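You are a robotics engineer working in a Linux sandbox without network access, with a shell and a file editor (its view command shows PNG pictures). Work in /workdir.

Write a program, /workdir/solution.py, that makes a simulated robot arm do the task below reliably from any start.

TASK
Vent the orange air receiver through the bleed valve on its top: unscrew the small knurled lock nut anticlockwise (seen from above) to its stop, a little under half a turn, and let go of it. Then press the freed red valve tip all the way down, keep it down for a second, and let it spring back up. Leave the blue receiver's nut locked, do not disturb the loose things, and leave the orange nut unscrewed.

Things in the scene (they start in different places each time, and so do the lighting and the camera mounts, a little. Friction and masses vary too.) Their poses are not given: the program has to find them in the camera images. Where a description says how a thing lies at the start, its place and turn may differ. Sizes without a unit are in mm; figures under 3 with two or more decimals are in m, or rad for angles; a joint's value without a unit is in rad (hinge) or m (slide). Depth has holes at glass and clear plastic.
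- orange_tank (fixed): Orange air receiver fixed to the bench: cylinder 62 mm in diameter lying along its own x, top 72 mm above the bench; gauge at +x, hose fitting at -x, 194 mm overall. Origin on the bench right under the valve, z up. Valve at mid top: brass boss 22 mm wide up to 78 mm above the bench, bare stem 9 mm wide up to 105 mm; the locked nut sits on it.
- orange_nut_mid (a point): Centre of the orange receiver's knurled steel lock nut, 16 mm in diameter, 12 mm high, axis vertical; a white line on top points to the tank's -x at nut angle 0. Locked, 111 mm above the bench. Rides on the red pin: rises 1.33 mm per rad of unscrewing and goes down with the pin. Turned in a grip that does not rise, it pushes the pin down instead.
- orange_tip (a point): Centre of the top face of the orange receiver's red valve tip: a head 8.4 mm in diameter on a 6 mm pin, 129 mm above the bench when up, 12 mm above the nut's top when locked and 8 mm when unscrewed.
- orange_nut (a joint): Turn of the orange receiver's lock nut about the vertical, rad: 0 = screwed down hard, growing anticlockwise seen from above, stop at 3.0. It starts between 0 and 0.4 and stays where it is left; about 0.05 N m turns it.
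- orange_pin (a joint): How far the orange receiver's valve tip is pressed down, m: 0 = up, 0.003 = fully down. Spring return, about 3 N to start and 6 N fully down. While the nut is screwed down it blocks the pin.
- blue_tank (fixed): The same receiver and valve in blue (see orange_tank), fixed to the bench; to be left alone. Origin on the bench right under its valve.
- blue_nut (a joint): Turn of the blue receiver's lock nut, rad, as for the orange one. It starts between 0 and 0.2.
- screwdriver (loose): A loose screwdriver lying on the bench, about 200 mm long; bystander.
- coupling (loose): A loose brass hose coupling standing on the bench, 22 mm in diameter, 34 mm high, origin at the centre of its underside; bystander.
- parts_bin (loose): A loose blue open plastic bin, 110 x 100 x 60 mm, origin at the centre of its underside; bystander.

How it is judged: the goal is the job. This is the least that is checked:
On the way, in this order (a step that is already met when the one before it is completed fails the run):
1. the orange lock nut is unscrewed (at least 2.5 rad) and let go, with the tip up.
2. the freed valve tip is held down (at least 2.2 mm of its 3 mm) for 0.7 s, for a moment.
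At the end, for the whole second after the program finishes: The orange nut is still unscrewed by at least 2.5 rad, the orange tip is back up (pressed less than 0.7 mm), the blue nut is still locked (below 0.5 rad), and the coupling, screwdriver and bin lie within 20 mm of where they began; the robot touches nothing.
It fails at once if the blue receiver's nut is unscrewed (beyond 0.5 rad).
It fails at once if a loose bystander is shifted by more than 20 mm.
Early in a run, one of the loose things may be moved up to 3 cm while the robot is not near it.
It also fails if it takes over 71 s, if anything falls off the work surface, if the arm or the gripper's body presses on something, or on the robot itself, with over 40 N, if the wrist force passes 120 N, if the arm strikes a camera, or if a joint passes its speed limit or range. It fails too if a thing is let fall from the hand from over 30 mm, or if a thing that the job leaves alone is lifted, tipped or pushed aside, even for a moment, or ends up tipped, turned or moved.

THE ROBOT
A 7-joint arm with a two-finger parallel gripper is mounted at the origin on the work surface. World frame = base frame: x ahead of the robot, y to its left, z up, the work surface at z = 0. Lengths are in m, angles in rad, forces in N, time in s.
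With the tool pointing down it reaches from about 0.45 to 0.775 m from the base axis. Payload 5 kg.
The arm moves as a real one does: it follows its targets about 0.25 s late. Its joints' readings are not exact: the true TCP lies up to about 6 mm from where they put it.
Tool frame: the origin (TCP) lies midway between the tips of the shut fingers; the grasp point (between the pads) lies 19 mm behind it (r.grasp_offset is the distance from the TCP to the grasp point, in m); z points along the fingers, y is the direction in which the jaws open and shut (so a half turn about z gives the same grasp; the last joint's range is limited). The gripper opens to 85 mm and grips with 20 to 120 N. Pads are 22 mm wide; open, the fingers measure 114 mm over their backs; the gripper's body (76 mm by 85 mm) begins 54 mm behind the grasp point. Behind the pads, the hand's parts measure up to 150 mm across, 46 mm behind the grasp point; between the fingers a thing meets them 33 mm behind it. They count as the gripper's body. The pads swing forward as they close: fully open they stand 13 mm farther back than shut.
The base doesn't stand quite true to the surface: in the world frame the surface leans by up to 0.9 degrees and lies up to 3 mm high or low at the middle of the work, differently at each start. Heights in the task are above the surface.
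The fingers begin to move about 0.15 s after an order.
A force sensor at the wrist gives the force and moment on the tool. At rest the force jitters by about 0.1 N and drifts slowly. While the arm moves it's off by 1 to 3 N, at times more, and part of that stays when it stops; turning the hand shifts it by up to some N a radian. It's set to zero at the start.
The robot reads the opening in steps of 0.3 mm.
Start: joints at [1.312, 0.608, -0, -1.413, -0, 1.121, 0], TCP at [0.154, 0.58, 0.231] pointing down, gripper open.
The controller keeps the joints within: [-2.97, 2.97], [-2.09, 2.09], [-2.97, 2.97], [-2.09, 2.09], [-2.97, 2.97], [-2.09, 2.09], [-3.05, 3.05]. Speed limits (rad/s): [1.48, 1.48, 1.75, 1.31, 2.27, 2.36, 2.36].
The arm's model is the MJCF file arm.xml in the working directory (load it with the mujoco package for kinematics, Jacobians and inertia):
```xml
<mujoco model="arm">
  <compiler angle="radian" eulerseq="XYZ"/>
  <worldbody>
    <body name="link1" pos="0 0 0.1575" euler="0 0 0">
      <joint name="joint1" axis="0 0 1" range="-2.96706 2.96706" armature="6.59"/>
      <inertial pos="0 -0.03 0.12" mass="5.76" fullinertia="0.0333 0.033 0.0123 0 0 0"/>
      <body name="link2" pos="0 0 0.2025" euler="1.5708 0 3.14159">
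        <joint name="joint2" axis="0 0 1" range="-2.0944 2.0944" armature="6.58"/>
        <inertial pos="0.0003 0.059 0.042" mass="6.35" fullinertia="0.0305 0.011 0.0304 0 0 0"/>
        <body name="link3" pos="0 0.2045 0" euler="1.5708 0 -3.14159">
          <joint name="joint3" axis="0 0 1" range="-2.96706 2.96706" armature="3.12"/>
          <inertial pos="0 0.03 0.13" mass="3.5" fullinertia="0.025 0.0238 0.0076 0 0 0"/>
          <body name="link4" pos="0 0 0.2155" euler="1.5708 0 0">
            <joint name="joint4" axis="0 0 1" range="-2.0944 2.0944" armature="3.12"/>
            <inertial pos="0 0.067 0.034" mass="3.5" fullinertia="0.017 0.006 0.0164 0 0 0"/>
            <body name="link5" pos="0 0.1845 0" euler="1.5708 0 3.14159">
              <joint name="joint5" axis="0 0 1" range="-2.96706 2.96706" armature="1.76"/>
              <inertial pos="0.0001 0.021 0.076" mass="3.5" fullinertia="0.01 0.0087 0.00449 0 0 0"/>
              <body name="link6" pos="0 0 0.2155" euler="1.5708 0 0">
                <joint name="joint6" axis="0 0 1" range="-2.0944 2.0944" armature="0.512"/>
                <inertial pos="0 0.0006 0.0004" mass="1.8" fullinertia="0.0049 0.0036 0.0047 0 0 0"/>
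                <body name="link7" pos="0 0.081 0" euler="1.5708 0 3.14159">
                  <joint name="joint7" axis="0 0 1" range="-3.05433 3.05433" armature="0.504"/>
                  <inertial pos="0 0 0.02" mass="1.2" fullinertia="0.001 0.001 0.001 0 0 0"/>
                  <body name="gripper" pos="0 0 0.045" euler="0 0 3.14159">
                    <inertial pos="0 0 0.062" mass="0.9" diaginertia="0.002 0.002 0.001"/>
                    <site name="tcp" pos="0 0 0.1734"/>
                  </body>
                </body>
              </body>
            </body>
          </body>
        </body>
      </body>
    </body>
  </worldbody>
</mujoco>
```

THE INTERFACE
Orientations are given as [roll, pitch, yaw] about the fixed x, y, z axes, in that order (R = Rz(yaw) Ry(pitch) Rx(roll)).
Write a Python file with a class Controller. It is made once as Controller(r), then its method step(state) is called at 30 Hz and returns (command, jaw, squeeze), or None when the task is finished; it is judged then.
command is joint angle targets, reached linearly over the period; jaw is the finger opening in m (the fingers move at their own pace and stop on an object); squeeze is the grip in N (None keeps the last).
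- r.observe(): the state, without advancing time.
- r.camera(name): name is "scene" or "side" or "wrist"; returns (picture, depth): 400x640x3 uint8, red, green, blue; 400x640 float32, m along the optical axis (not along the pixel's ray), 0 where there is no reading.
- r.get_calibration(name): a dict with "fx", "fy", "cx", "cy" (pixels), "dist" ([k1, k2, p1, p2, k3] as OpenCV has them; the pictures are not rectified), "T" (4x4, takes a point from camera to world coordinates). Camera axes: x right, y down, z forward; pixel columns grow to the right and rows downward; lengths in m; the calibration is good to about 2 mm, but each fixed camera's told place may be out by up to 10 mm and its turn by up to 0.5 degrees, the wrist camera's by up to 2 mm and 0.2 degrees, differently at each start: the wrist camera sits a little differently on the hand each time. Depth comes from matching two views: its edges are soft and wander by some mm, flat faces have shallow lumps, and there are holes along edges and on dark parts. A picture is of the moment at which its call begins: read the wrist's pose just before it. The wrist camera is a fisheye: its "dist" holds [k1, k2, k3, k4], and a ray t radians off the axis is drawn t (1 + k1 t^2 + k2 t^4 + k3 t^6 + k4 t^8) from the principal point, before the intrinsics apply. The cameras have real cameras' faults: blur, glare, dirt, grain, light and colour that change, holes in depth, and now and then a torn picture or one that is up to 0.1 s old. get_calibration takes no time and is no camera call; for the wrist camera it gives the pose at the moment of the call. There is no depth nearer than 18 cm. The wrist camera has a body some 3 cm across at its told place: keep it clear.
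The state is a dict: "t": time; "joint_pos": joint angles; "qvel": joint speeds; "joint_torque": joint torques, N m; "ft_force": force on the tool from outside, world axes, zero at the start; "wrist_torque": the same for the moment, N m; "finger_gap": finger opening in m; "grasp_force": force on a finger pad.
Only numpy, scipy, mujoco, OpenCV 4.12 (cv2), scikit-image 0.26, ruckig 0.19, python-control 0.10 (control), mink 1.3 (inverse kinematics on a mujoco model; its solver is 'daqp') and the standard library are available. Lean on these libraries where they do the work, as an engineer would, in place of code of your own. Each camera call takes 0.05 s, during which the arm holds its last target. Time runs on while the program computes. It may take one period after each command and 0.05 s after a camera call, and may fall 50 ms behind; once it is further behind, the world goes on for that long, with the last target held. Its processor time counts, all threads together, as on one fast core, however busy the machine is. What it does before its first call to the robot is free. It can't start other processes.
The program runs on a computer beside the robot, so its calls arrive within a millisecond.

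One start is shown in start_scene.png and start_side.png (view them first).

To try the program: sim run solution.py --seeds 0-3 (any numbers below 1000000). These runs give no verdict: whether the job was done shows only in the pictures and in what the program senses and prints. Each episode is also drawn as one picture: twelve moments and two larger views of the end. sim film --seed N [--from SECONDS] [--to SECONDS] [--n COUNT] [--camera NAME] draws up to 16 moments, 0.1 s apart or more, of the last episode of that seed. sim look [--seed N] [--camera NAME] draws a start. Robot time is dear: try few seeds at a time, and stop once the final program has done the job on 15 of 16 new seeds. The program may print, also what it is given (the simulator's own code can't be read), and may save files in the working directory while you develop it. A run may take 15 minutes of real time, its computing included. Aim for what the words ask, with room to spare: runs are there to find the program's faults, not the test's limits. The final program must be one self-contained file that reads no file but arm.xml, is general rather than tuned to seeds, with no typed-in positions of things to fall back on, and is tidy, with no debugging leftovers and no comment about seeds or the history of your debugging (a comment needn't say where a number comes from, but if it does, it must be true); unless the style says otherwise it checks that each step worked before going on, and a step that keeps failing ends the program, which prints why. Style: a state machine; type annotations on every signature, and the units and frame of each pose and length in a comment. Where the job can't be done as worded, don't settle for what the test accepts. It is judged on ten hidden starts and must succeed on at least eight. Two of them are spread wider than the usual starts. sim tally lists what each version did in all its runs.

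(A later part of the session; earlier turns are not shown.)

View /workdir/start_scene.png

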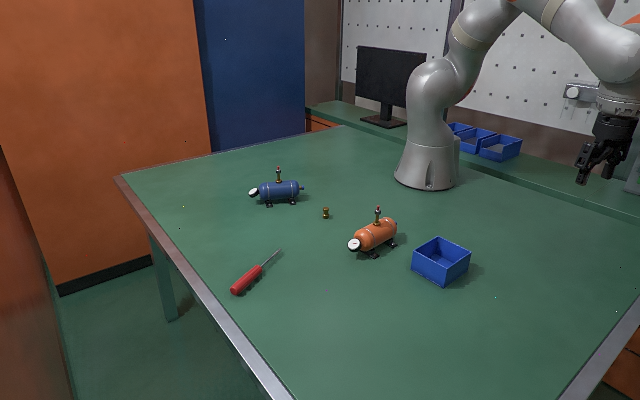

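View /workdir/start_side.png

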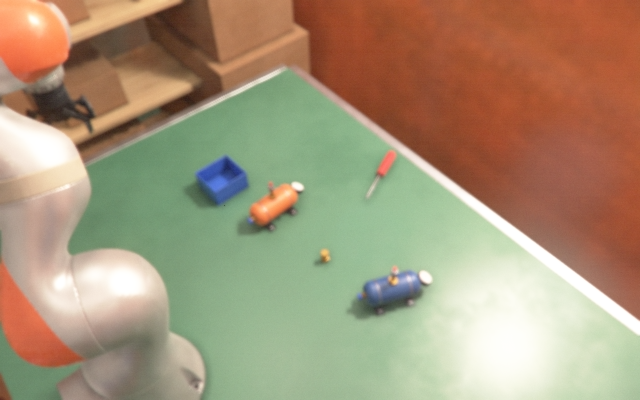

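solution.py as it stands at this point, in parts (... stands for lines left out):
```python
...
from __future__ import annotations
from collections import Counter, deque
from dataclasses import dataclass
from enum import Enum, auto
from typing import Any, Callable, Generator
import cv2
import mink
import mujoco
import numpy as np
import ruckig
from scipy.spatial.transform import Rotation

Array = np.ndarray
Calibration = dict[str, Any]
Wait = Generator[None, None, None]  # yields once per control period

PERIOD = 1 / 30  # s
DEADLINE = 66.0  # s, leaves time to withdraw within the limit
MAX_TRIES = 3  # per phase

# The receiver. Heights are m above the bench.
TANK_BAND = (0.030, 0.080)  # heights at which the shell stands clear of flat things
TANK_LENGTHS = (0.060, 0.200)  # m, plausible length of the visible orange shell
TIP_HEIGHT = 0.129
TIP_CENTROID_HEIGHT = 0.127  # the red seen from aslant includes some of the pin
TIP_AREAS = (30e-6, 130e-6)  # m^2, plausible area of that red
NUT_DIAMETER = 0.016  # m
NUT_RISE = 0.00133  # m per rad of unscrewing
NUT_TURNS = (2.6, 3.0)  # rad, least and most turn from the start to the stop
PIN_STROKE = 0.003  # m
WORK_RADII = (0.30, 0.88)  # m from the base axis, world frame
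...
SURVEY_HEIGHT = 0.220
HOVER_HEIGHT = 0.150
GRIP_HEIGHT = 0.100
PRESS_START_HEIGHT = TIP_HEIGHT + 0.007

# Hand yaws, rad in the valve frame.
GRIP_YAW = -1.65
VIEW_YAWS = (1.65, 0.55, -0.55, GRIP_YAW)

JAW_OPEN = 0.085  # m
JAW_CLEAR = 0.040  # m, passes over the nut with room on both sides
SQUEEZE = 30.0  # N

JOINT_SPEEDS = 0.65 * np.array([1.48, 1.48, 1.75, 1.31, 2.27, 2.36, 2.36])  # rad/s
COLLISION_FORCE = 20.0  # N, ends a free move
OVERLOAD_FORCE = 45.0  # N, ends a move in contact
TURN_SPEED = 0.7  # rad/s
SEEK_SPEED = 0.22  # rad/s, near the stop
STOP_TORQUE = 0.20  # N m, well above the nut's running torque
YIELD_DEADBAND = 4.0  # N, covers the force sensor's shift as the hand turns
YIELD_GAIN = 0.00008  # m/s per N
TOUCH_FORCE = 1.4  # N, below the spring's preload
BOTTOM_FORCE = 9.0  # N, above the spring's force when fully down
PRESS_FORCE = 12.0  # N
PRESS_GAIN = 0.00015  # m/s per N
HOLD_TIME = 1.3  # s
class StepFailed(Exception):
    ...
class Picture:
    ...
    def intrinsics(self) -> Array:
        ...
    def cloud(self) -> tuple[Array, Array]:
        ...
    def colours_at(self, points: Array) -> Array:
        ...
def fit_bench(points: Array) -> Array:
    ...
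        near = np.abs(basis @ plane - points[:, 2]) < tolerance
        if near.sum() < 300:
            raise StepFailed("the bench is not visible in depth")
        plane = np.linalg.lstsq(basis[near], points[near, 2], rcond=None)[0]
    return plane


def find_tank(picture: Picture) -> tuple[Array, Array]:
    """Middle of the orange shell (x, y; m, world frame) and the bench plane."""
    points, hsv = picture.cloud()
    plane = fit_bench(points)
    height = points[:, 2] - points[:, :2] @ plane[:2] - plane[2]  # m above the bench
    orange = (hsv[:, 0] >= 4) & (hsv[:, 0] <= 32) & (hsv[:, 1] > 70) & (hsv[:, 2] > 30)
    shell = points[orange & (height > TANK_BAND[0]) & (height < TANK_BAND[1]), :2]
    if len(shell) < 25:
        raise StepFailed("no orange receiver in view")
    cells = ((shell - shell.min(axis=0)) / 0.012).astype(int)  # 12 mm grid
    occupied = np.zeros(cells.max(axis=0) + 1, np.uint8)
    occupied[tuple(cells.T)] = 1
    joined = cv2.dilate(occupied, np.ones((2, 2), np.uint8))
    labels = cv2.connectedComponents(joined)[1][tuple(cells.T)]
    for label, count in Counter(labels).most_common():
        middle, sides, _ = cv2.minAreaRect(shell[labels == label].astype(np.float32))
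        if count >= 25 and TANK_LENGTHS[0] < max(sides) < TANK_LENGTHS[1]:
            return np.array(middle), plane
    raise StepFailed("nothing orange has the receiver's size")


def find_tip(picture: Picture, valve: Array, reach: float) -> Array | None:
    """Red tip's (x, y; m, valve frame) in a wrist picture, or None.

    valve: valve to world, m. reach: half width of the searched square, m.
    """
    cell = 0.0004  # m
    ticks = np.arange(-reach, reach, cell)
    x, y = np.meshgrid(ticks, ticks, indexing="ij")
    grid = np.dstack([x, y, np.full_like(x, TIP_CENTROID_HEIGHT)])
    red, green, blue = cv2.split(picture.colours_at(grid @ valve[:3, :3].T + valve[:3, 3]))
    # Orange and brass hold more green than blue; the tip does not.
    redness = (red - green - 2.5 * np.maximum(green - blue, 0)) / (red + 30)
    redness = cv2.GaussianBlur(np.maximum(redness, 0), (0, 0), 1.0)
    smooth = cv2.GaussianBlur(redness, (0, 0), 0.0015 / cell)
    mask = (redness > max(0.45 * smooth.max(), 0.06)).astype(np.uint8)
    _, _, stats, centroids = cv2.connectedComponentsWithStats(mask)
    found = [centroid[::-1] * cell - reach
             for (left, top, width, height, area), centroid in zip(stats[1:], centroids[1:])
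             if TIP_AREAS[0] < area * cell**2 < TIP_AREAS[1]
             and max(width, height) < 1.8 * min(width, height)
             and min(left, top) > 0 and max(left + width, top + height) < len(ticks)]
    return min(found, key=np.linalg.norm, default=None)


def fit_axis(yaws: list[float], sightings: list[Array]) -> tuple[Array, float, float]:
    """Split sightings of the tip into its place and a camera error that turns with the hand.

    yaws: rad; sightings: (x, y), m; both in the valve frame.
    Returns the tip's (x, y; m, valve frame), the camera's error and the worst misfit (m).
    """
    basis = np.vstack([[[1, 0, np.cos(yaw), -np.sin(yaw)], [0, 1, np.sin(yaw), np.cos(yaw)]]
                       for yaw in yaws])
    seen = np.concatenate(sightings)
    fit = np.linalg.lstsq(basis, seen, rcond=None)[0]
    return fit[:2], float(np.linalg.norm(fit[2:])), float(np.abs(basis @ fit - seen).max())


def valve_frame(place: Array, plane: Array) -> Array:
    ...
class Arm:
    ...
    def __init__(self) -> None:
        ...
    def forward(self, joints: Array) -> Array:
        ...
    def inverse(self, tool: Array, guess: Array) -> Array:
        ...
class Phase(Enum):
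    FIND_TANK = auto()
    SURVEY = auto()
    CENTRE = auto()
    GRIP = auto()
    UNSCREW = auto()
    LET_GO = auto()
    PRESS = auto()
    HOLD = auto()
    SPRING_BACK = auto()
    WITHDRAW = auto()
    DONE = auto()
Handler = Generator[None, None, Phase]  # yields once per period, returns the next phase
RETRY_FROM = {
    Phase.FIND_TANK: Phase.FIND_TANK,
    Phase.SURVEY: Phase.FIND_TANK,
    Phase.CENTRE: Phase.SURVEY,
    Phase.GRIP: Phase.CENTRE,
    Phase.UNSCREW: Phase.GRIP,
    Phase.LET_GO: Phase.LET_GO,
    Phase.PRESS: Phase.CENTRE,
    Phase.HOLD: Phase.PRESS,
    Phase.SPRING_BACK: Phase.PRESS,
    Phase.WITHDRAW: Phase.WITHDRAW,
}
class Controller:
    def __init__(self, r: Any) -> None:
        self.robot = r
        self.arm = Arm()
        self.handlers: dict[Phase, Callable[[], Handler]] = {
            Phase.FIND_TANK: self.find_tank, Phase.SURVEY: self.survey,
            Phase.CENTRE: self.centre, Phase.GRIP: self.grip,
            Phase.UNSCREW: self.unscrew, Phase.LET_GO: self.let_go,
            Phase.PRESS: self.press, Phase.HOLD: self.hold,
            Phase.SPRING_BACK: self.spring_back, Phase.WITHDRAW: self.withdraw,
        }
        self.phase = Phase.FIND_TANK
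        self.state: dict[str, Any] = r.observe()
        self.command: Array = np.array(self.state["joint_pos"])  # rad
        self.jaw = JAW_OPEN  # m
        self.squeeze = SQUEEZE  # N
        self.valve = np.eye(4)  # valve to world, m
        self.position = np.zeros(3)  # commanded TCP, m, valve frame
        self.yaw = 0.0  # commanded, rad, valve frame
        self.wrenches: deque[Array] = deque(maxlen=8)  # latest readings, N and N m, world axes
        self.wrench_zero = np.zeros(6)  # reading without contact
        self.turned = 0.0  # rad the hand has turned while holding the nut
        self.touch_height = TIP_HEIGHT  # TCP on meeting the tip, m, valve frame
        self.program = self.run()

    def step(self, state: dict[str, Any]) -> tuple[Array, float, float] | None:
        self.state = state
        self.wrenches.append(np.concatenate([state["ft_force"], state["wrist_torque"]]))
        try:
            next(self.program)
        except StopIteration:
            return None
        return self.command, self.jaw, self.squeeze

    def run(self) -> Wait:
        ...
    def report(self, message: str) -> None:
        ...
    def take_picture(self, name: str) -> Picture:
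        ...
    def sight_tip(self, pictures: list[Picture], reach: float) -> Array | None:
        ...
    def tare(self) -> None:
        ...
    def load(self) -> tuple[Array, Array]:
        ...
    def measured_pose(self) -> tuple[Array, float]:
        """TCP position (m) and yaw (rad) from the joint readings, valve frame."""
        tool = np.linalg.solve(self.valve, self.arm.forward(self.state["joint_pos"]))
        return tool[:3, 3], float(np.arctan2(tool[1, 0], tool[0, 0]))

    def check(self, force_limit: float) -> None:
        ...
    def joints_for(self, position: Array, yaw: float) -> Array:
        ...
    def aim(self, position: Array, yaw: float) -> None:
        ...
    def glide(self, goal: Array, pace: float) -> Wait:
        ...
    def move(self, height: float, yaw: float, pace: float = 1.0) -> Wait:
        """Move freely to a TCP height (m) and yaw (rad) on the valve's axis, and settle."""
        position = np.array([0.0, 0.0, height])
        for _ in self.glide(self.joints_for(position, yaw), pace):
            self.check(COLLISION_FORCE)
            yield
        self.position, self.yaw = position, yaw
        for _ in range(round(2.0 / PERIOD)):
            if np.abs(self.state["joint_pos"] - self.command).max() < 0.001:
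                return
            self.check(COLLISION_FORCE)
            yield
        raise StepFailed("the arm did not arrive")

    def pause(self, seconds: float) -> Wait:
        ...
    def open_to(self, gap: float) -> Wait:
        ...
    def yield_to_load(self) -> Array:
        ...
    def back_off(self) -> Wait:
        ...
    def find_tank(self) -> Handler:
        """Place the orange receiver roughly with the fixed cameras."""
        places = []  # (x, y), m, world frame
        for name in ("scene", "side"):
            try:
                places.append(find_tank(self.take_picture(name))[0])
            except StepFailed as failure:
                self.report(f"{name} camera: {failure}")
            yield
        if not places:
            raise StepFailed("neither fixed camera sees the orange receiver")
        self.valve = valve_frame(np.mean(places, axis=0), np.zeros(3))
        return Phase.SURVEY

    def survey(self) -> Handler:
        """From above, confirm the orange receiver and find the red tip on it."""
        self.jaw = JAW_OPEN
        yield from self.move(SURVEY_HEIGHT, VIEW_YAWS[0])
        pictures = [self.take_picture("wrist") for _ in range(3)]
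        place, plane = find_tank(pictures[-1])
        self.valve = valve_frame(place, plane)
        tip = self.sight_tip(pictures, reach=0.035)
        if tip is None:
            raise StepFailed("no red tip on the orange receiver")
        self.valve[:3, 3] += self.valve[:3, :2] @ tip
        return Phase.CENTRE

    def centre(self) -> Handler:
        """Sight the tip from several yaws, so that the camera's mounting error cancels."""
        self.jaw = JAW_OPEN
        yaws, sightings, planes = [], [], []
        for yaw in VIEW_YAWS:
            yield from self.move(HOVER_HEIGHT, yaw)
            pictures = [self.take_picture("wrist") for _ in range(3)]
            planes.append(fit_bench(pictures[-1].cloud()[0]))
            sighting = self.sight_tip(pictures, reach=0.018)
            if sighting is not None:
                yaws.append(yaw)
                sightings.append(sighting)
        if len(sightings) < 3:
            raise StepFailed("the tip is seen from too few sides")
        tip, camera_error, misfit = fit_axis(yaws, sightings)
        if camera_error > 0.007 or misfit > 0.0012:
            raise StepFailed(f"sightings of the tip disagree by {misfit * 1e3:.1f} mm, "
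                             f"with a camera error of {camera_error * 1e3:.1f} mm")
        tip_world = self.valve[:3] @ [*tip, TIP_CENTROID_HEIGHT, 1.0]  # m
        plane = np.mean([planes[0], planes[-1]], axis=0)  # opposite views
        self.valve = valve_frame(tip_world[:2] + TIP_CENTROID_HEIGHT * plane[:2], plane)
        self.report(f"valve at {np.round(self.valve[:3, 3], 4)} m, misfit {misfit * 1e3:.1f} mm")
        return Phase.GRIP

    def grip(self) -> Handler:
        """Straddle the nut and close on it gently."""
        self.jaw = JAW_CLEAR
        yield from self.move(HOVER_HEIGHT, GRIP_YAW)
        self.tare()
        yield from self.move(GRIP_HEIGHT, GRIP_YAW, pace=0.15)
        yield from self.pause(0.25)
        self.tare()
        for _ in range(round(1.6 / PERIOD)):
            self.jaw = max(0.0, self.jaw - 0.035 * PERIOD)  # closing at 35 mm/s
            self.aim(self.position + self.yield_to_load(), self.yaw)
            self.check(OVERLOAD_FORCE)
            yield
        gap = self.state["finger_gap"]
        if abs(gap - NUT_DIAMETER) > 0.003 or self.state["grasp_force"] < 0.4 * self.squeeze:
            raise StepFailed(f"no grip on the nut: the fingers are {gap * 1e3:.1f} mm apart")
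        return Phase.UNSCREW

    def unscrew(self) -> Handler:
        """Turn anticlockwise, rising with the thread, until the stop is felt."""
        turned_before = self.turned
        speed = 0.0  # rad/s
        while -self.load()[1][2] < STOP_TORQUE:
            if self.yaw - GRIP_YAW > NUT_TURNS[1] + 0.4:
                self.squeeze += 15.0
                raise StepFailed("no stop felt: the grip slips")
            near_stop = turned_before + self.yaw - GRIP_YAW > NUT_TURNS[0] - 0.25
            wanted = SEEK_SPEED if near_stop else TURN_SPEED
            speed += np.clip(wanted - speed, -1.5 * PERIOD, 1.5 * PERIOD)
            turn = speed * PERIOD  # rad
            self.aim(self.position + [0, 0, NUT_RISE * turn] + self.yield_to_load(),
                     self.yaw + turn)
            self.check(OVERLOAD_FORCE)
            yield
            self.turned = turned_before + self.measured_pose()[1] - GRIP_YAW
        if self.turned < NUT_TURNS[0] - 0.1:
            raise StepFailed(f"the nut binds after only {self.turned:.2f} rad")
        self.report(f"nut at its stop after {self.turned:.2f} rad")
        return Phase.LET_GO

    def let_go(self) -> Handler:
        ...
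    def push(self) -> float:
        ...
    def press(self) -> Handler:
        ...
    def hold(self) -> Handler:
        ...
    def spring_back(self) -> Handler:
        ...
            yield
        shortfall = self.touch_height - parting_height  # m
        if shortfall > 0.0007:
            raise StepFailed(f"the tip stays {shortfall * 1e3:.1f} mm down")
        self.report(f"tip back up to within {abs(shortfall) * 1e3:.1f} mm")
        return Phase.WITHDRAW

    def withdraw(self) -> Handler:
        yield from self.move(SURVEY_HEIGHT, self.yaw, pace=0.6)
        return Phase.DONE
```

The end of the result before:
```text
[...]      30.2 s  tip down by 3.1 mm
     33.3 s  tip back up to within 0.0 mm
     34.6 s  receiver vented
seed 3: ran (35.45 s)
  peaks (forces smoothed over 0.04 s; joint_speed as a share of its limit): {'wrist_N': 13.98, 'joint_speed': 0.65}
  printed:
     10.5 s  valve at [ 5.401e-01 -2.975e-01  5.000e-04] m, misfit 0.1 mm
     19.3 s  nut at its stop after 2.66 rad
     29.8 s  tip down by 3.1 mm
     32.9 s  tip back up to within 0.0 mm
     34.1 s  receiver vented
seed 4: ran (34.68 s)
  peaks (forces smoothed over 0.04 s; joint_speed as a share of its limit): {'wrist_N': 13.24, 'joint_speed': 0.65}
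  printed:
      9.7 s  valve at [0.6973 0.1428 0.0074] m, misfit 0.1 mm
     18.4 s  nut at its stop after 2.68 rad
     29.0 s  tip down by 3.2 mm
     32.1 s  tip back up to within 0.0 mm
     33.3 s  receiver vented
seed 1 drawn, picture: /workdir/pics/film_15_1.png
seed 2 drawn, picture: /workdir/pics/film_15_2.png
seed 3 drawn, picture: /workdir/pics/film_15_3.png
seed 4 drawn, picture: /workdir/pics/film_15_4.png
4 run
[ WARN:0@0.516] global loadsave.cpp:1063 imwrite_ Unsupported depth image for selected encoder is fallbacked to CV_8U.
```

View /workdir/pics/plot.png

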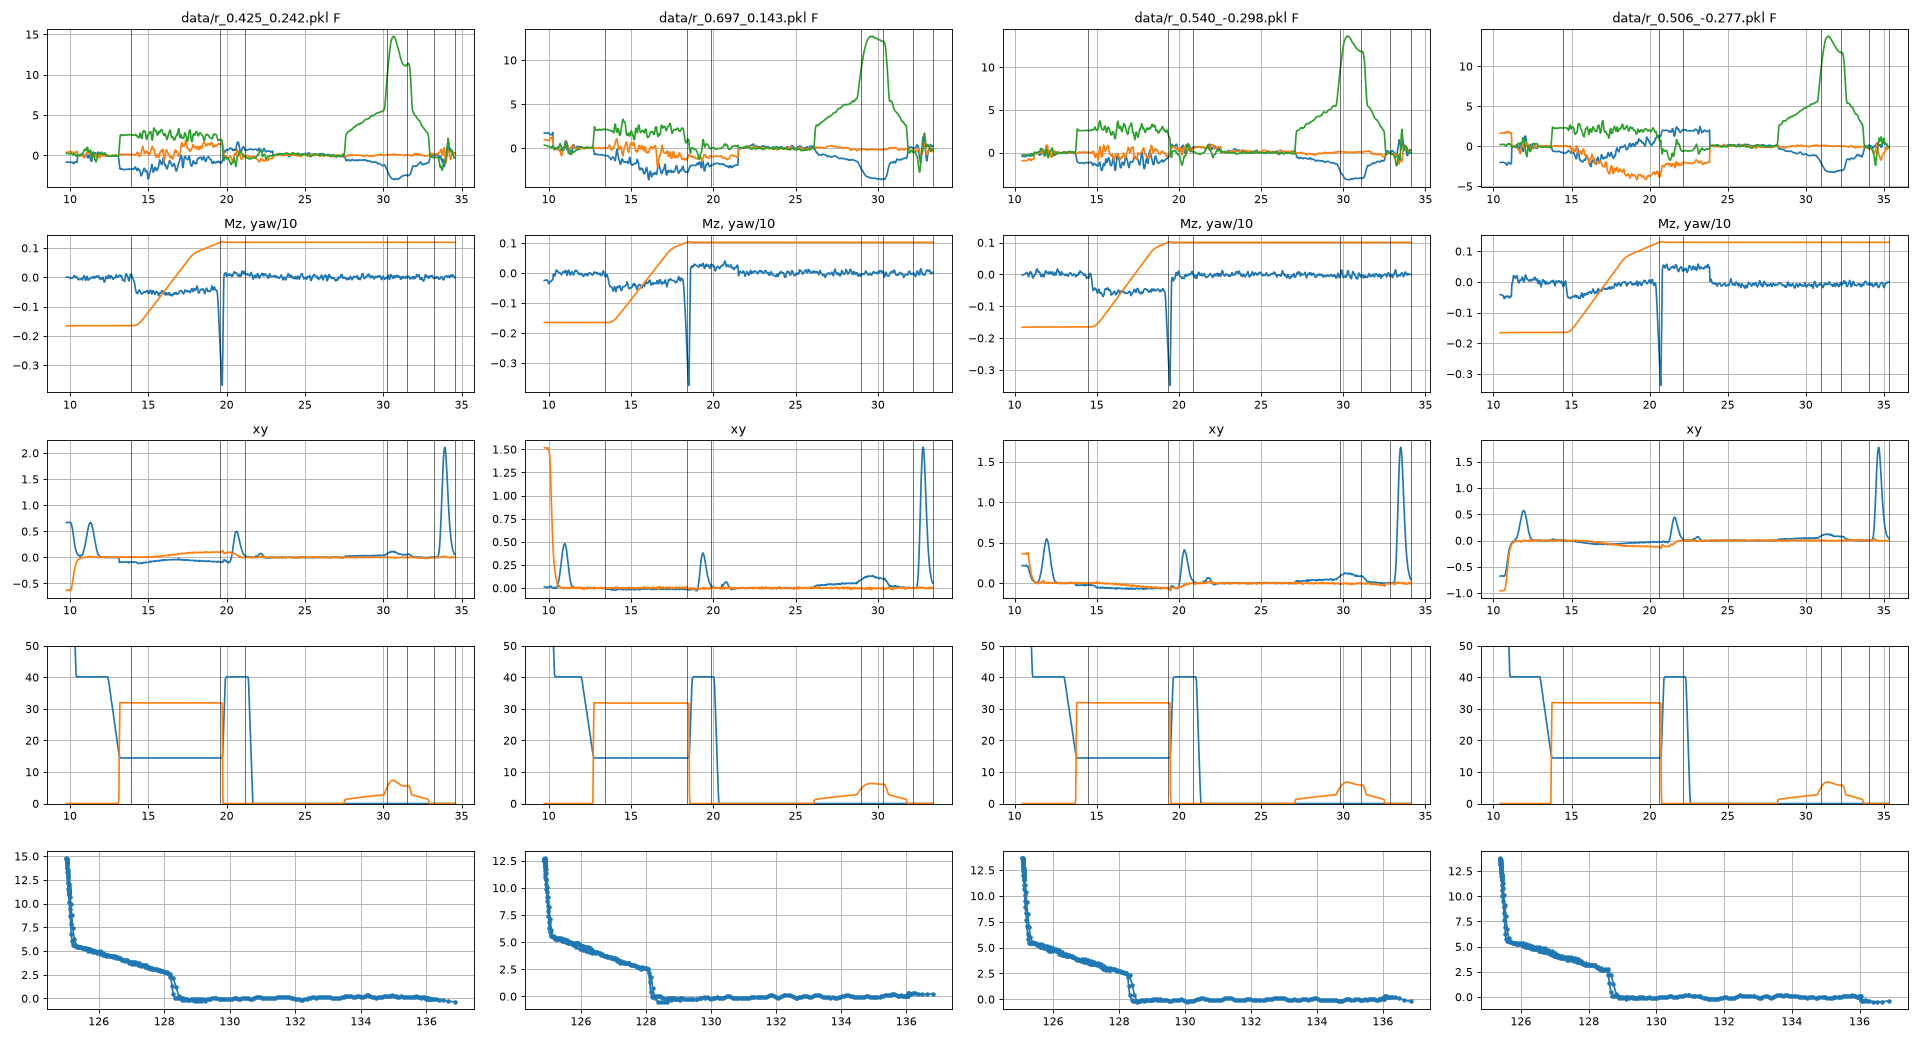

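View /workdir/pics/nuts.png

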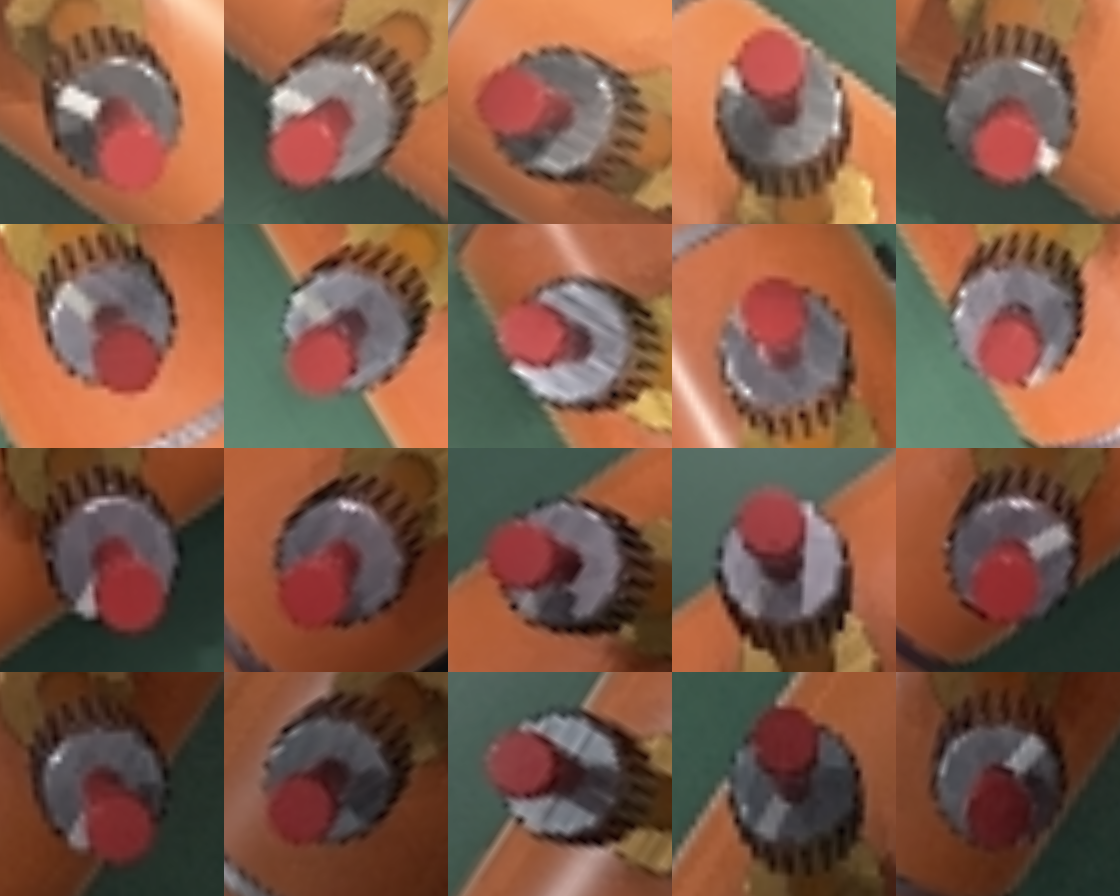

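```bash
cd /workdir; cat > dev/stress.py <<'E'
import sys,os,glob,pickle;sys.path.insert(0,'.')
from solution import *
import solution
ft=getattr(solution,'find_shell',None) or solution.find_tank
rng=np.random.default_rng(0)
D=[pickle.load(open(f,'rb'))[1] for f in sorted(glob.glob('data/r_*'))]
for name,g,blur,noise,veil in[('id',(1,1,1),0,0,0),('warm',(1.12,1,.85),0,0,0),('warm2',(1.2,1,.72),0,0,0),('cool',(.88,1,1.15),0,0,0),('cool2',(.8,1,1.3),0,0,0),('green',(.9,1.1,.9),0,0,0),('mag',(1.05,.9,1.05),0,0,0),('bright',(1.6,)*3,0,0,0),('bright2',(2.1,)*3,0,0,0),('dark',(.35,)*3,0,3,0),('blur',(1,1,1),1.5,0,0),('noise',(1,1,1),0,10,0),('veil',(1,1,1),0,0,.45)]:
    res={}
    for P in D:
        v=P[-1][5]
        for p in P[:2]+P[2:17:3]:
            def mk(on):
                im=p[2].astype('f4')
                if on:
                    im=im*np.array(g,'f4')
                    if blur: im=cv2.GaussianBlur(im,(0,0),blur)
                    im=im*(1-veil)+veil*200+rng.normal(0,noise,im.shape)
                return Picture(np.clip(im,0,255).astype('u1'),p[3],p[4],p[0]=='wrist')
            if p[1]!='CENTRE':
                try:e=np.linalg.norm(ft(mk(1))[0]-v[:2,3])
                except StepFailed:e=np.nan
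                res.setdefault(p[0]+'_tank',[]).append(e)
            if p[0]=='wrist':
                r=.035 if p[1]=='SURVEY' else .018
                a,b=find_tip(mk(0),v,r),find_tip(mk(1),v,r)
                res.setdefault(p[1],[]).append(np.nan if b is None else np.linalg.norm(a-b))
    print(name.ljust(8),' | '.join('%s miss %d/%d max %.1f'%(k,np.isnan(e).sum(),len(e),np.nanmax(e+[0])*1e3) for k,e in res.items()))
E
python dev/stress.py
```

```text
id       scene_tank miss 0/5 max 19.1 | side_tank miss 0/5 max 15.2 | wrist_tank miss 0/5 max 7.2 | SURVEY miss 0/5 max 0.0 | CENTRE miss 0/20 max 0.0
warm     scene_tank miss 0/5 max 12.3 | side_tank miss 0/5 max 21.7 | wrist_tank miss 0/5 max 13.7 | SURVEY miss 0/5 max 0.3 | CENTRE miss 1/20 max 0.4
warm2    scene_tank miss 0/5 max 15.7 | side_tank miss 0/5 max 21.7 | wrist_tank miss 0/5 max 13.7 | SURVEY miss 0/5 max 1.1 | CENTRE miss 1/20 max 0.8
cool     scene_tank miss 0/5 max 16.3 | side_tank miss 0/5 max 33.5 | wrist_tank miss 0/5 max 5.9 | SURVEY miss 0/5 max 0.5 | CENTRE miss 0/20 max 0.5
cool2    scene_tank miss 0/5 max 20.8 | side_tank miss 0/5 max 52.8 | wrist_tank miss 0/5 max 6.7 | SURVEY miss 0/5 max 1.0 | CENTRE miss 1/20 max 1.0
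green    scene_tank miss 0/5 max 14.3 | side_tank miss 0/5 max 14.9 | wrist_tank miss 0/5 max 7.7 | SURVEY miss 1/5 max 0.6 | CENTRE miss 1/20 max 1.0
mag      scene_tank miss 0/5 max 19.1 | side_tank miss 0/5 max 37.9 | wrist_tank miss 0/5 max 7.2 | SURVEY miss 0/5 max 0.7 | CENTRE miss 4/20 max 0.6
bright   scene_tank miss 0/5 max 19.1 | side_tank miss 0/5 max 14.7 | wrist_tank miss 0/5 max 7.2 | SURVEY miss 0/5 max 0.3 | CENTRE miss 1/20 max 0.7
bright2  scene_tank miss 1/5 max 33.1 | side_tank miss 0/5 max 24.7 | wrist_tank miss 0/5 max 7.2 | SURVEY miss 1/5 max 0.8 | CENTRE miss 4/20 max 1.0
dark     scene_tank miss 0/5 max 11.9 | side_tank miss 0/5 max 17.3 | wrist_tank miss 0/5 max 9.4 | SURVEY miss 0/5 max 0.6 | CENTRE miss 0/20 max 0.7
blur     scene_tank miss 0/5 max 20.4 | side_tank miss 0/5 max 15.2 | wrist_tank miss 0/5 max 6.8 | SURVEY miss 0/5 max 0.4 | CENTRE miss 0/20 max 0.3
noise    scene_tank miss 0/5 max 11.1 | side_tank miss 0/5 max 21.2 | wrist_tank miss 0/5 max 8.1 | SURVEY miss 0/5 max 1.5 | CENTRE miss 0/20 max 0.4
veil     scene_tank miss 0/5 max 16.1 | side_tank miss 0/5 max 46.7 | wrist_tank miss 0/5 max 6.4 | SURVEY miss 0/5 max 0.2 | CENTRE miss 0/20 max 0.5
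```

```bash
cd /workdir; python - <<'E'
s=open('solution.py').read()
def rep(a,b):
    global s
    assert s.count(a)==1,a
    s=s.replace(a,b)
rep("def find_tank(picture: Picture)","def find_shell(picture: Picture)")
rep("places.append(find_tank(self","places.append(find_shell(self")
rep("DEADLINE = 66.0","DEADLINE = 65.0")
rep("VIEW_YAWS = (1.65, 0.55, -0.55, GRIP_YAW)\n","VIEW_YAWS = (1.65, 0.55, -0.55, GRIP_YAW)\nSPARE_YAWS = (-1.1, 0.0, 1.1, 2.2)  # used when glare or dirt hides the tip\n")
a=s.index("    mask = (redness > max(0.45");b=s.index("def fit_axis")
s=s[:a]+'''    for share in (0.45, 0.65, 0.3):  # of the strongest red
        mask = (redness > max(share * smooth.max(), 0.04)).astype(np.uint8)
        _, _, stats, centroids = cv2.connectedComponentsWithStats(mask)
        found = [centroid[::-1] * cell - reach
                 for (left, top, width, height, area), centroid in zip(stats[1:], centroids[1:])
                 if TIP_AREAS[0] < area * cell**2 < TIP_AREAS[1]
                 and max(width, height) < 1.8 * min(width, height)
                 and min(left, top) > 0 and max(left + width, top + height) < len(ticks)]
        if found:
            return min(found, key=np.linalg.norm)
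    return None


'''+s[b:]
a=s.index("        yield from self.move(SURVEY_HEIGHT, VIEW_YAWS[0])");b=s.index("        if len(sightings) < 3:")
s=s[:a]+'''        for yaw in VIEW_YAWS:
            yield from self.move(SURVEY_HEIGHT, yaw)
            pictures = [self.take_picture("wrist") for _ in range(3)]
            self.valve = valve_frame(*find_shell(pictures[-1]))
            tip = self.sight_tip(pictures, reach=0.035)
            if tip is not None:
                self.valve[:3, 3] += self.valve[:3, :2] @ tip
                return Phase.CENTRE
        raise StepFailed("no red tip on the orange receiver")

    def centre(self) -> Handler:
        """Sight the tip from several yaws, so that the camera's mounting error cancels."""
        self.jaw = JAW_OPEN
        yaws, sightings = [], []  # rad and (x, y) in m, valve frame
        planes = {}  # bench plane by yaw, world frame
        for yaw in VIEW_YAWS + SPARE_YAWS:
            if yaw in SPARE_YAWS and len(sightings) >= 3:
                break
            yield from self.move(HOVER_HEIGHT, yaw)
            pictures = [self.take_picture("wrist") for _ in range(3)]
            planes[yaw] = fit_bench(pictures[-1].cloud()[0])
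            sighting = self.sight_tip(pictures, reach=0.018)
            if sighting is not None:
                yaws.append(yaw)
                sightings.append(sighting)
'''+s[b:]
rep("np.mean([planes[0], planes[-1]], axis=0)  # opposite views","(planes[VIEW_YAWS[0]] + planes[VIEW_YAWS[-1]]) / 2  # opposite views")
rep('''        self.report(f"valve at {np.round(self.valve[:3, 3], 4)} m, misfit {misfit * 1e3:.1f} mm")''',
'''        x, y = self.valve[:2, 3]  # m, world frame
        self.report(f"valve at x {x:.4f} m, y {y:.4f} m, from {len(sightings)} views "
                    f"that agree to {misfit * 1e3:.1f} mm")''')
rep('''        if self.turned < NUT_TURNS[0] - 0.1:
''','''        # An early stop counts only if a fresh grip meets it again at once.
        met_again = turned_before > 2.0 and self.turned - turned_before < 0.15
        if self.turned < NUT_TURNS[0] - 0.1 and not met_again:
''')
rep("        turned_before = self.turned\n","        turned_before = self.turned  # rad\n")
rep('''        gap = self.state["finger_gap"]
        if abs(gap - NUT_DIAMETER) > 0.003''','''        gap = self.state["finger_gap"]  # m
        if abs(gap - NUT_DIAMETER) > 0.004''')
rep("    def withdraw(self) -> Handler:\n",'    def withdraw(self) -> Handler:\n        """Lift the hand well clear of everything."""\n')
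rep("        position = np.array([0.0, 0.0, height])\n","        position = np.array([0.0, 0.0, height])  # m, valve frame\n")
rep("    grid = np.dstack([x, y, np.full_like(x, TIP_CENTROID_HEIGHT)])\n","    grid = np.dstack([x, y, np.full_like(x, TIP_CENTROID_HEIGHT)])  # m, valve frame\n")
rep("TIP_CENTROID_HEIGHT, 1.0]  # m\n","TIP_CENTROID_HEIGHT, 1.0]  # m, world frame\n")
rep("        tool = np.linalg.solve(self.valve, self.arm.forward(self.state[\"joint_pos\"]))\n        return tool[:3, 3], float(np.arctan2(tool[1, 0], tool[0, 0]))",
    "        tool = self.arm.forward(self.state[\"joint_pos\"])  # tool to world, m\n        hand = np.linalg.solve(self.valve, tool)  # tool to valve, m\n        return hand[:3, 3], float(np.arctan2(hand[1, 0], hand[0, 0]))")
rep("tuple[Array, float, float] | None:\n","tuple[Array, float, float] | None:\n        \"\"\"Joint targets (rad), finger opening (m) and grip (N), or None when finished.\"\"\"\n")
rep("        self.arm = Arm()\n","        self.arm = Arm()\n")
open('solution.py','w').write(s)
E
python dev/stress.py && sim run solution.py --seeds 100-107
```

```text
id       scene_tank miss 0/5 max 19.1 | side_tank miss 0/5 max 15.2 | wrist_tank miss 0/5 max 7.2 | SURVEY miss 0/5 max 0.0 | CENTRE miss 0/20 max 0.0
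warm     scene_tank miss 0/5 max 12.3 | side_tank miss 0/5 max 21.7 | wrist_tank miss 0/5 max 13.7 | SURVEY miss 0/5 max 0.3 | CENTRE miss 1/20 max 0.4
warm2    scene_tank miss 0/5 max 15.7 | side_tank miss 0/5 max 21.7 | wrist_tank miss 0/5 max 13.7 | SURVEY miss 0/5 max 1.1 | CENTRE miss 1/20 max 0.8
cool     scene_tank miss 0/5 max 16.3 | side_tank miss 0/5 max 33.5 | wrist_tank miss 0/5 max 5.9 | SURVEY miss 0/5 max 0.5 | CENTRE miss 0/20 max 0.5
cool2    scene_tank miss 0/5 max 20.8 | side_tank miss 0/5 max 52.8 | wrist_tank miss 0/5 max 6.7 | SURVEY miss 0/5 max 1.0 | CENTRE miss 0/20 max 1.0
green    scene_tank miss 0/5 max 14.3 | side_tank miss 0/5 max 14.9 | wrist_tank miss 0/5 max 7.7 | SURVEY miss 1/5 max 0.6 | CENTRE miss 1/20 max 1.0
mag      scene_tank miss 0/5 max 19.1 | side_tank miss 0/5 max 37.9 | wrist_tank miss 0/5 max 7.2 | SURVEY miss 0/5 max 0.7 | CENTRE miss 0/20 max 0.7
bright   scene_tank miss 0/5 max 19.1 | side_tank miss 0/5 max 14.7 | wrist_tank miss 0/5 max 7.2 | SURVEY miss 0/5 max 0.3 | CENTRE miss 1/20 max 0.7
bright2  scene_tank miss 1/5 max 33.1 | side_tank miss 0/5 max 24.7 | wrist_tank miss 0/5 max 7.2 | SURVEY miss 1/5 max 0.8 | CENTRE miss 3/20 max 3.5
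dark     scene_tank miss 0/5 max 11.9 | side_tank miss 0/5 max 17.3 | wrist_tank miss 0/5 max 9.4 | SURVEY miss 0/5 max 0.6 | CENTRE miss 0/20 max 0.7
blur     scene_tank miss 0/5 max 20.4 | side_tank miss 0/5 max 15.2 | wrist_tank miss 0/5 max 6.8 | SURVEY miss 0/5 max 0.4 | CENTRE miss 0/20 max 0.3
noise    scene_tank miss 0/5 max 11.1 | side_tank miss 0/5 max 21.2 | wrist_tank miss 0/5 max 8.1 | SURVEY miss 0/5 max 1.5 | CENTRE miss 0/20 max 0.4
veil     scene_tank miss 0/5 max 16.1 | side_tank miss 0/5 max 46.7 | wrist_tank miss 0/5 max 6.4 | SURVEY miss 0/5 max 0.2 | CENTRE miss 0/20 max 0.5
seed 100: ran (35.24 s, 0.06 s of it while the program computed)
  peaks (forces smoothed over 0.04 s; joint_speed as a share of its limit): {'wrist_N': 14.91, 'joint_speed': 0.64}
  printed:
      9.8 s  valve at x 0.4706 m, y 0.1311 m, from 4 views that agree to 0.2 mm
     18.5 s  nut at its stop after 2.66 rad
     29.6 s  tip down by 3.1 mm
     32.6 s  tip back up to within 0.0 mm
     33.9 s  receiver vented
seed 101: ran (36.42 s)
  peaks (forces smoothed over 0.04 s; joint_speed as a share of its limit): {'wrist_N': 15.75, 'joint_speed': 0.65}
  printed:
     10.3 s  valve at x 0.4403 m, y -0.1174 m, from 4 views that agree to 0.2 mm
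     20.4 s  nut at its stop after 2.88 rad
     30.8 s  tip down by 3.1 mm
     33.8 s  tip back up to within 0.0 mm
     35.1 s  receiver vented
seed 102: ran (36.02 s)
  peaks (forces smoothed over 0.04 s; joint_speed as a share of its limit): {'wrist_N': 16.06, 'joint_speed': 0.64}
  printed:
      9.8 s  valve at x 0.3911 m, y 0.1900 m, from 4 views that agree to 0.2 mm
     20.1 s  nut at its stop after 2.99 rad
     30.4 s  tip down by 3.1 mm
     33.4 s  tip back up to within 0.1 mm
     34.7 s  receiver vented
seed 103: ran (37.72 s)
  peaks (forces smoothed over 0.04 s; joint_speed as a share of its limit): {'wrist_N': 14.22, 'joint_speed': 0.65}
  printed:
     10.6 s  valve at x 0.4725 m, y -0.3286 m, from 4 views that agree to 0.3 mm
     21.1 s  nut at its stop after 3.04 rad
     32.1 s  tip down by 3.2 mm
     35.1 s  tip back up to within 0.0 mm
     36.4 s  receiver vented
seed 104: ran (36.18 s)
  peaks (forces smoothed over 0.04 s; joint_speed as a share of its limit): {'wrist_N': 13.35, 'joint_speed': 0.64}
  printed:
      9.7 s  valve at x 0.6611 m, y 0.2601 m, from 4 views that agree to 0.0 mm
     19.6 s  nut at its stop after 2.94 rad
     30.6 s  tip down by 3.2 mm
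     33.7 s  tip back up to within 0.0 mm
     34.9 s  receiver vented
seed 105: ran (35.18 s)
  peaks (forces smoothed over 0.04 s; joint_speed as a share of its limit): {'wrist_N': 14.41, 'joint_speed': 0.64}
  printed:
      9.7 s  valve at x 0.5097 m, y 0.2707 m, from 4 views that agree to 0.2 mm
     19.1 s  nut at its stop after 2.80 rad
     29.6 s  tip down by 3.1 mm
     32.6 s  tip back up to within 0.0 mm
     33.9 s  receiver vented
seed 106: ran (37.55 s)
  peaks (forces smoothed over 0.04 s; joint_speed as a share of its limit): {'wrist_N': 14.09, 'joint_speed': 0.65}
  printed:
     10.1 s  valve at x 0.5618 m, y -0.1000 m, from 4 views that agree to 0.2 mm
     20.2 s  nut at its stop after 2.94 rad
     31.9 s  tip down by 3.1 mm
     35.0 s  tip back up to within 0.1 mm
     36.2 s  receiver vented
seed 107: ran (34.25 s)
  peaks (forces smoothed over 0.04 s; joint_speed as a share of its limit): {'wrist_N': 14.78, 'joint_speed': 0.65}
  printed:
      9.8 s  valve at x 0.5366 m, y 0.0925 m, from 4 views that agree to 0.2 mm
     18.6 s  nut at its stop after 2.68 rad
     28.6 s  tip down by 3.1 mm
     31.7 s  tip back up to within 0.1 mm
     33.0 s  receiver vented
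seed 100 drawn, picture: /workdir/pics/film_23_100.png
seed 101 drawn, picture: /workdir/pics/film_23_101.png
seed 102 drawn, picture: /workdir/pics/film_23_102.png
seed 103 drawn, picture: /workdir/pics/film_23_103.png
seed 104 drawn, picture: /workdir/pics/film_23_104.png
seed 105 drawn, picture: /workdir/pics/film_23_105.png
seed 106 drawn, picture: /workdir/pics/film_23_106.png
seed 107 drawn, picture: /workdir/pics/film_23_107.png
8 run
```

```bash
cd /workdir; sim run solution.py --seeds 108-115; sim tally; python - <<'E'
import cv2,glob,numpy as np
fs=sorted(glob.glob('pics/film_*_1[01][0-9].png'),key=lambda f:f[-7:]);print(len(fs))
T=[]
for f in fs:
    im=cv2.imread(f);t=np.hstack([im[60:190,30:280],im[510:640,930:1180]]);t=cv2.resize(t,None,fx=1.6,fy=1.6,interpolation=cv2.INTER_CUBIC);cv2.putText(t,f[-7:-4],(5,20),0,.6,(0,255,255),2);T.append(t)
cv2.imwrite('pics/ends.png',np.vstack([np.hstack(T[i:i+2]) for i in range(0,16,2)]))
E
```

View /workdir/pics/ends.png

```text
seed 108: ran (34.88 s)
  peaks (forces smoothed over 0.04 s; joint_speed as a share of its limit): {'wrist_N': 14.16, 'joint_speed': 0.65}
  printed:
      9.8 s  valve at x 0.5820 m, y 0.1386 m, from 4 views that agree to 0.1 mm
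     19.0 s  nut at its stop after 2.80 rad
     29.3 s  tip down by 3.1 mm
     32.4 s  tip back up to within 0.0 mm
     33.6 s  receiver vented
seed 109: ran (36.98 s)
  peaks (forces smoothed over 0.04 s; joint_speed as a share of its limit): {'wrist_N': 13.92, 'joint_speed': 0.65}
  printed:
     10.2 s  valve at x 0.5858 m, y -0.1388 m, from 4 views that agree to 0.3 mm
     20.5 s  nut at its stop after 3.00 rad
     31.4 s  tip down by 3.1 mm
     34.5 s  tip back up to within 0.0 mm
     35.7 s  receiver vented
seed 110: ran (35.65 s)
  peaks (forces smoothed over 0.04 s; joint_speed as a share of its limit): {'wrist_N': 15.1, 'joint_speed': 0.65}
  printed:
     10.5 s  valve at x 0.4259 m, y -0.2438 m, from 4 views that agree to 0.2 mm
     19.6 s  nut at its stop after 2.71 rad
     30.0 s  tip down by 3.1 mm
     33.0 s  tip back up to within 0.0 mm
     34.4 s  receiver vented
seed 111: ran (36.12 s)
  peaks (forces smoothed over 0.04 s; joint_speed as a share of its limit): {'wrist_N': 13.82, 'joint_speed': 0.65}
  printed:
      9.9 s  valve at x 0.5754 m, y 0.0609 m, from 4 views that agree to 0.2 mm
     19.3 s  nut at its stop after 2.84 rad
     30.5 s  tip down by 3.1 mm
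     33.5 s  tip back up to within 0.0 mm
     34.8 s  receiver vented
seed 112: ran (36.55 s)
  peaks (forces smoothed over 0.04 s; joint_speed as a share of its limit): {'wrist_N': 14.79, 'joint_speed': 0.64}
  printed:
      9.8 s  valve at x 0.4762 m, y 0.2071 m, from 4 views that agree to 0.2 mm
     19.7 s  nut at its stop after 2.91 rad
     30.9 s  tip down by 3.2 mm
     34.0 s  tip back up to within 0.1 mm
     35.2 s  receiver vented
seed 113: ran (36.38 s)
  peaks (forces smoothed over 0.04 s; joint_speed as a share of its limit): {'wrist_N': 14.39, 'joint_speed': 0.64}
  printed:
      9.7 s  valve at x 0.5466 m, y 0.1690 m, from 4 views that agree to 0.3 mm
     19.8 s  nut at its stop after 2.96 rad
     30.8 s  tip down by 3.2 mm
     33.8 s  tip back up to within 0.0 mm
     35.1 s  receiver vented
seed 114: ran (34.48 s)
  peaks (forces smoothed over 0.04 s; joint_speed as a share of its limit): {'wrist_N': 13.32, 'joint_speed': 0.65}
  printed:
     10.3 s  valve at x 0.6602 m, y -0.2553 m, from 4 views that agree to 0.3 mm
     19.1 s  nut at its stop after 2.71 rad
     28.9 s  tip down by 3.2 mm
     32.0 s  tip back up to within 0.0 mm
     33.2 s  receiver vented
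seed 115: ran (35.75 s)
  peaks (forces smoothed over 0.04 s; joint_speed as a share of its limit): {'wrist_N': 15.37, 'joint_speed': 0.65}
  printed:
     10.5 s  valve at x 0.4029 m, y -0.2103 m, from 4 views that agree to 0.1 mm
     20.2 s  nut at its stop after 2.88 rad
     30.1 s  tip down by 3.1 mm
     33.1 s  tip back up to within 0.0 mm
     34.5 s  receiver vented
seed 108 drawn, picture: /workdir/pics/film_31_108.png
seed 109 drawn, picture: /workdir/pics/film_31_109.png
seed 110 drawn, picture: /workdir/pics/film_31_110.png
seed 111 drawn, picture: /workdir/pics/film_31_111.png
seed 112 drawn, picture: /workdir/pics/film_31_112.png
seed 113 drawn, picture: /workdir/pics/film_31_113.png
seed 114 drawn, picture: /workdir/pics/film_31_114.png
seed 115 drawn, picture: /workdir/pics/film_31_115.png
8 run
version 1, dev/probe0.py: 6 runs, on seeds 0-5; peak wrist force 0 N, highest fall 0 mm, largest shift of a thing to be left alone 0 mm
version 2, dev/probe1.py: 4 runs, on seeds 0-3; peak wrist force 2 N, highest fall 0 mm, largest shift of a thing to be left alone 0 mm
version 3, dev/logged.py: 1 runs, on seeds 0; peak wrist force 14 N, highest fall 0 mm, largest shift of a thing to be left alone 0 mm
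version 4, dev/logged.py: 4 runs, on seeds 1-4; peak wrist force 15 N, highest fall 0 mm, largest shift of a thing to be left alone 0 mm
version 5, solution.py as it stands: 16 runs, on seeds 100-115; peak wrist force 16 N, highest fall 0 mm, largest shift of a thing to be left alone 0 mm
16
```

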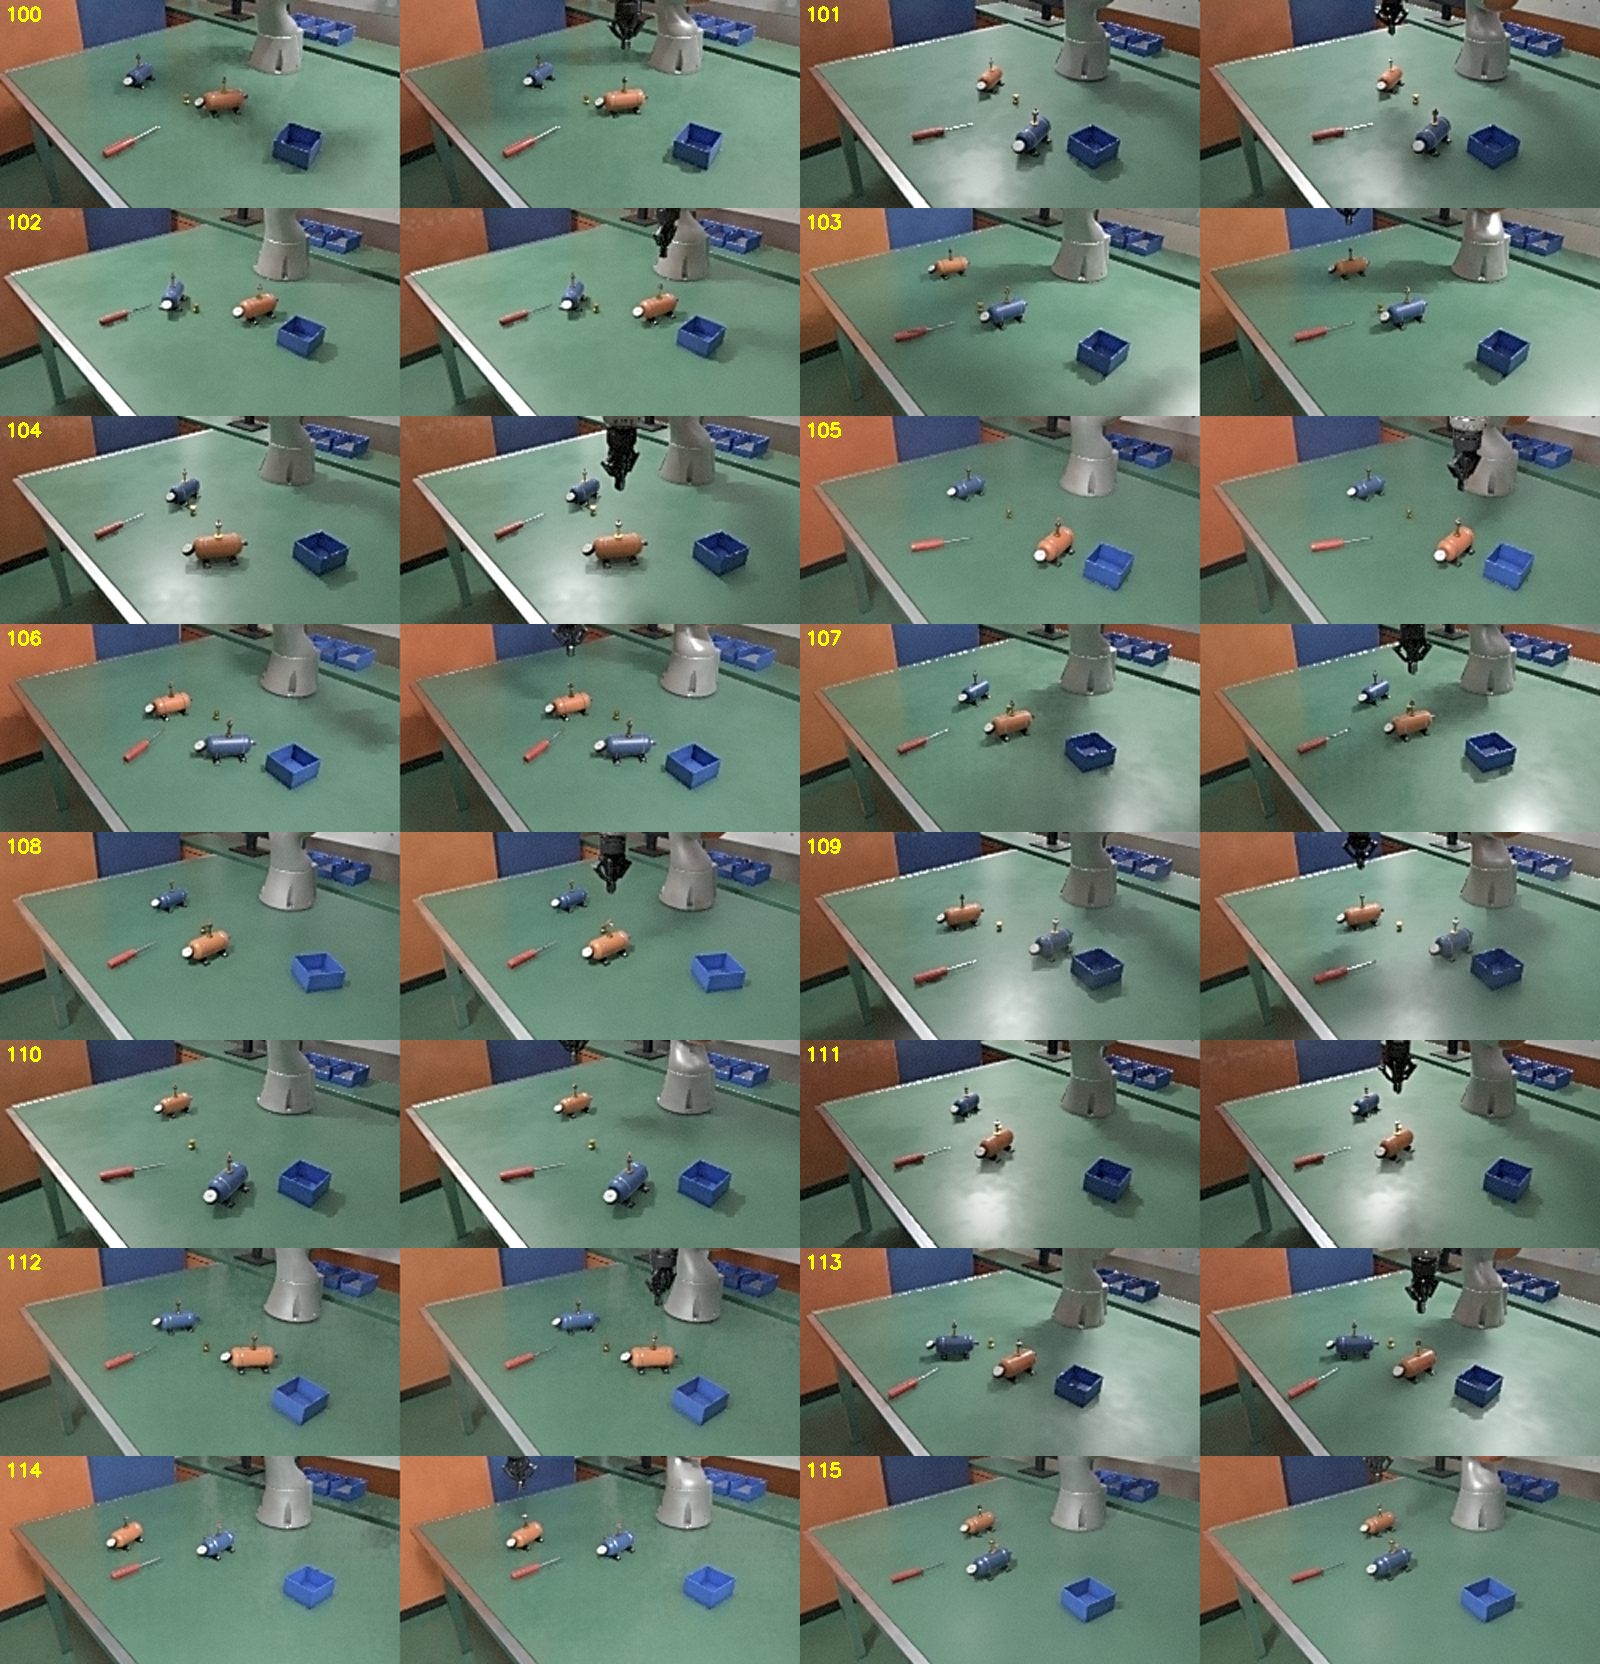

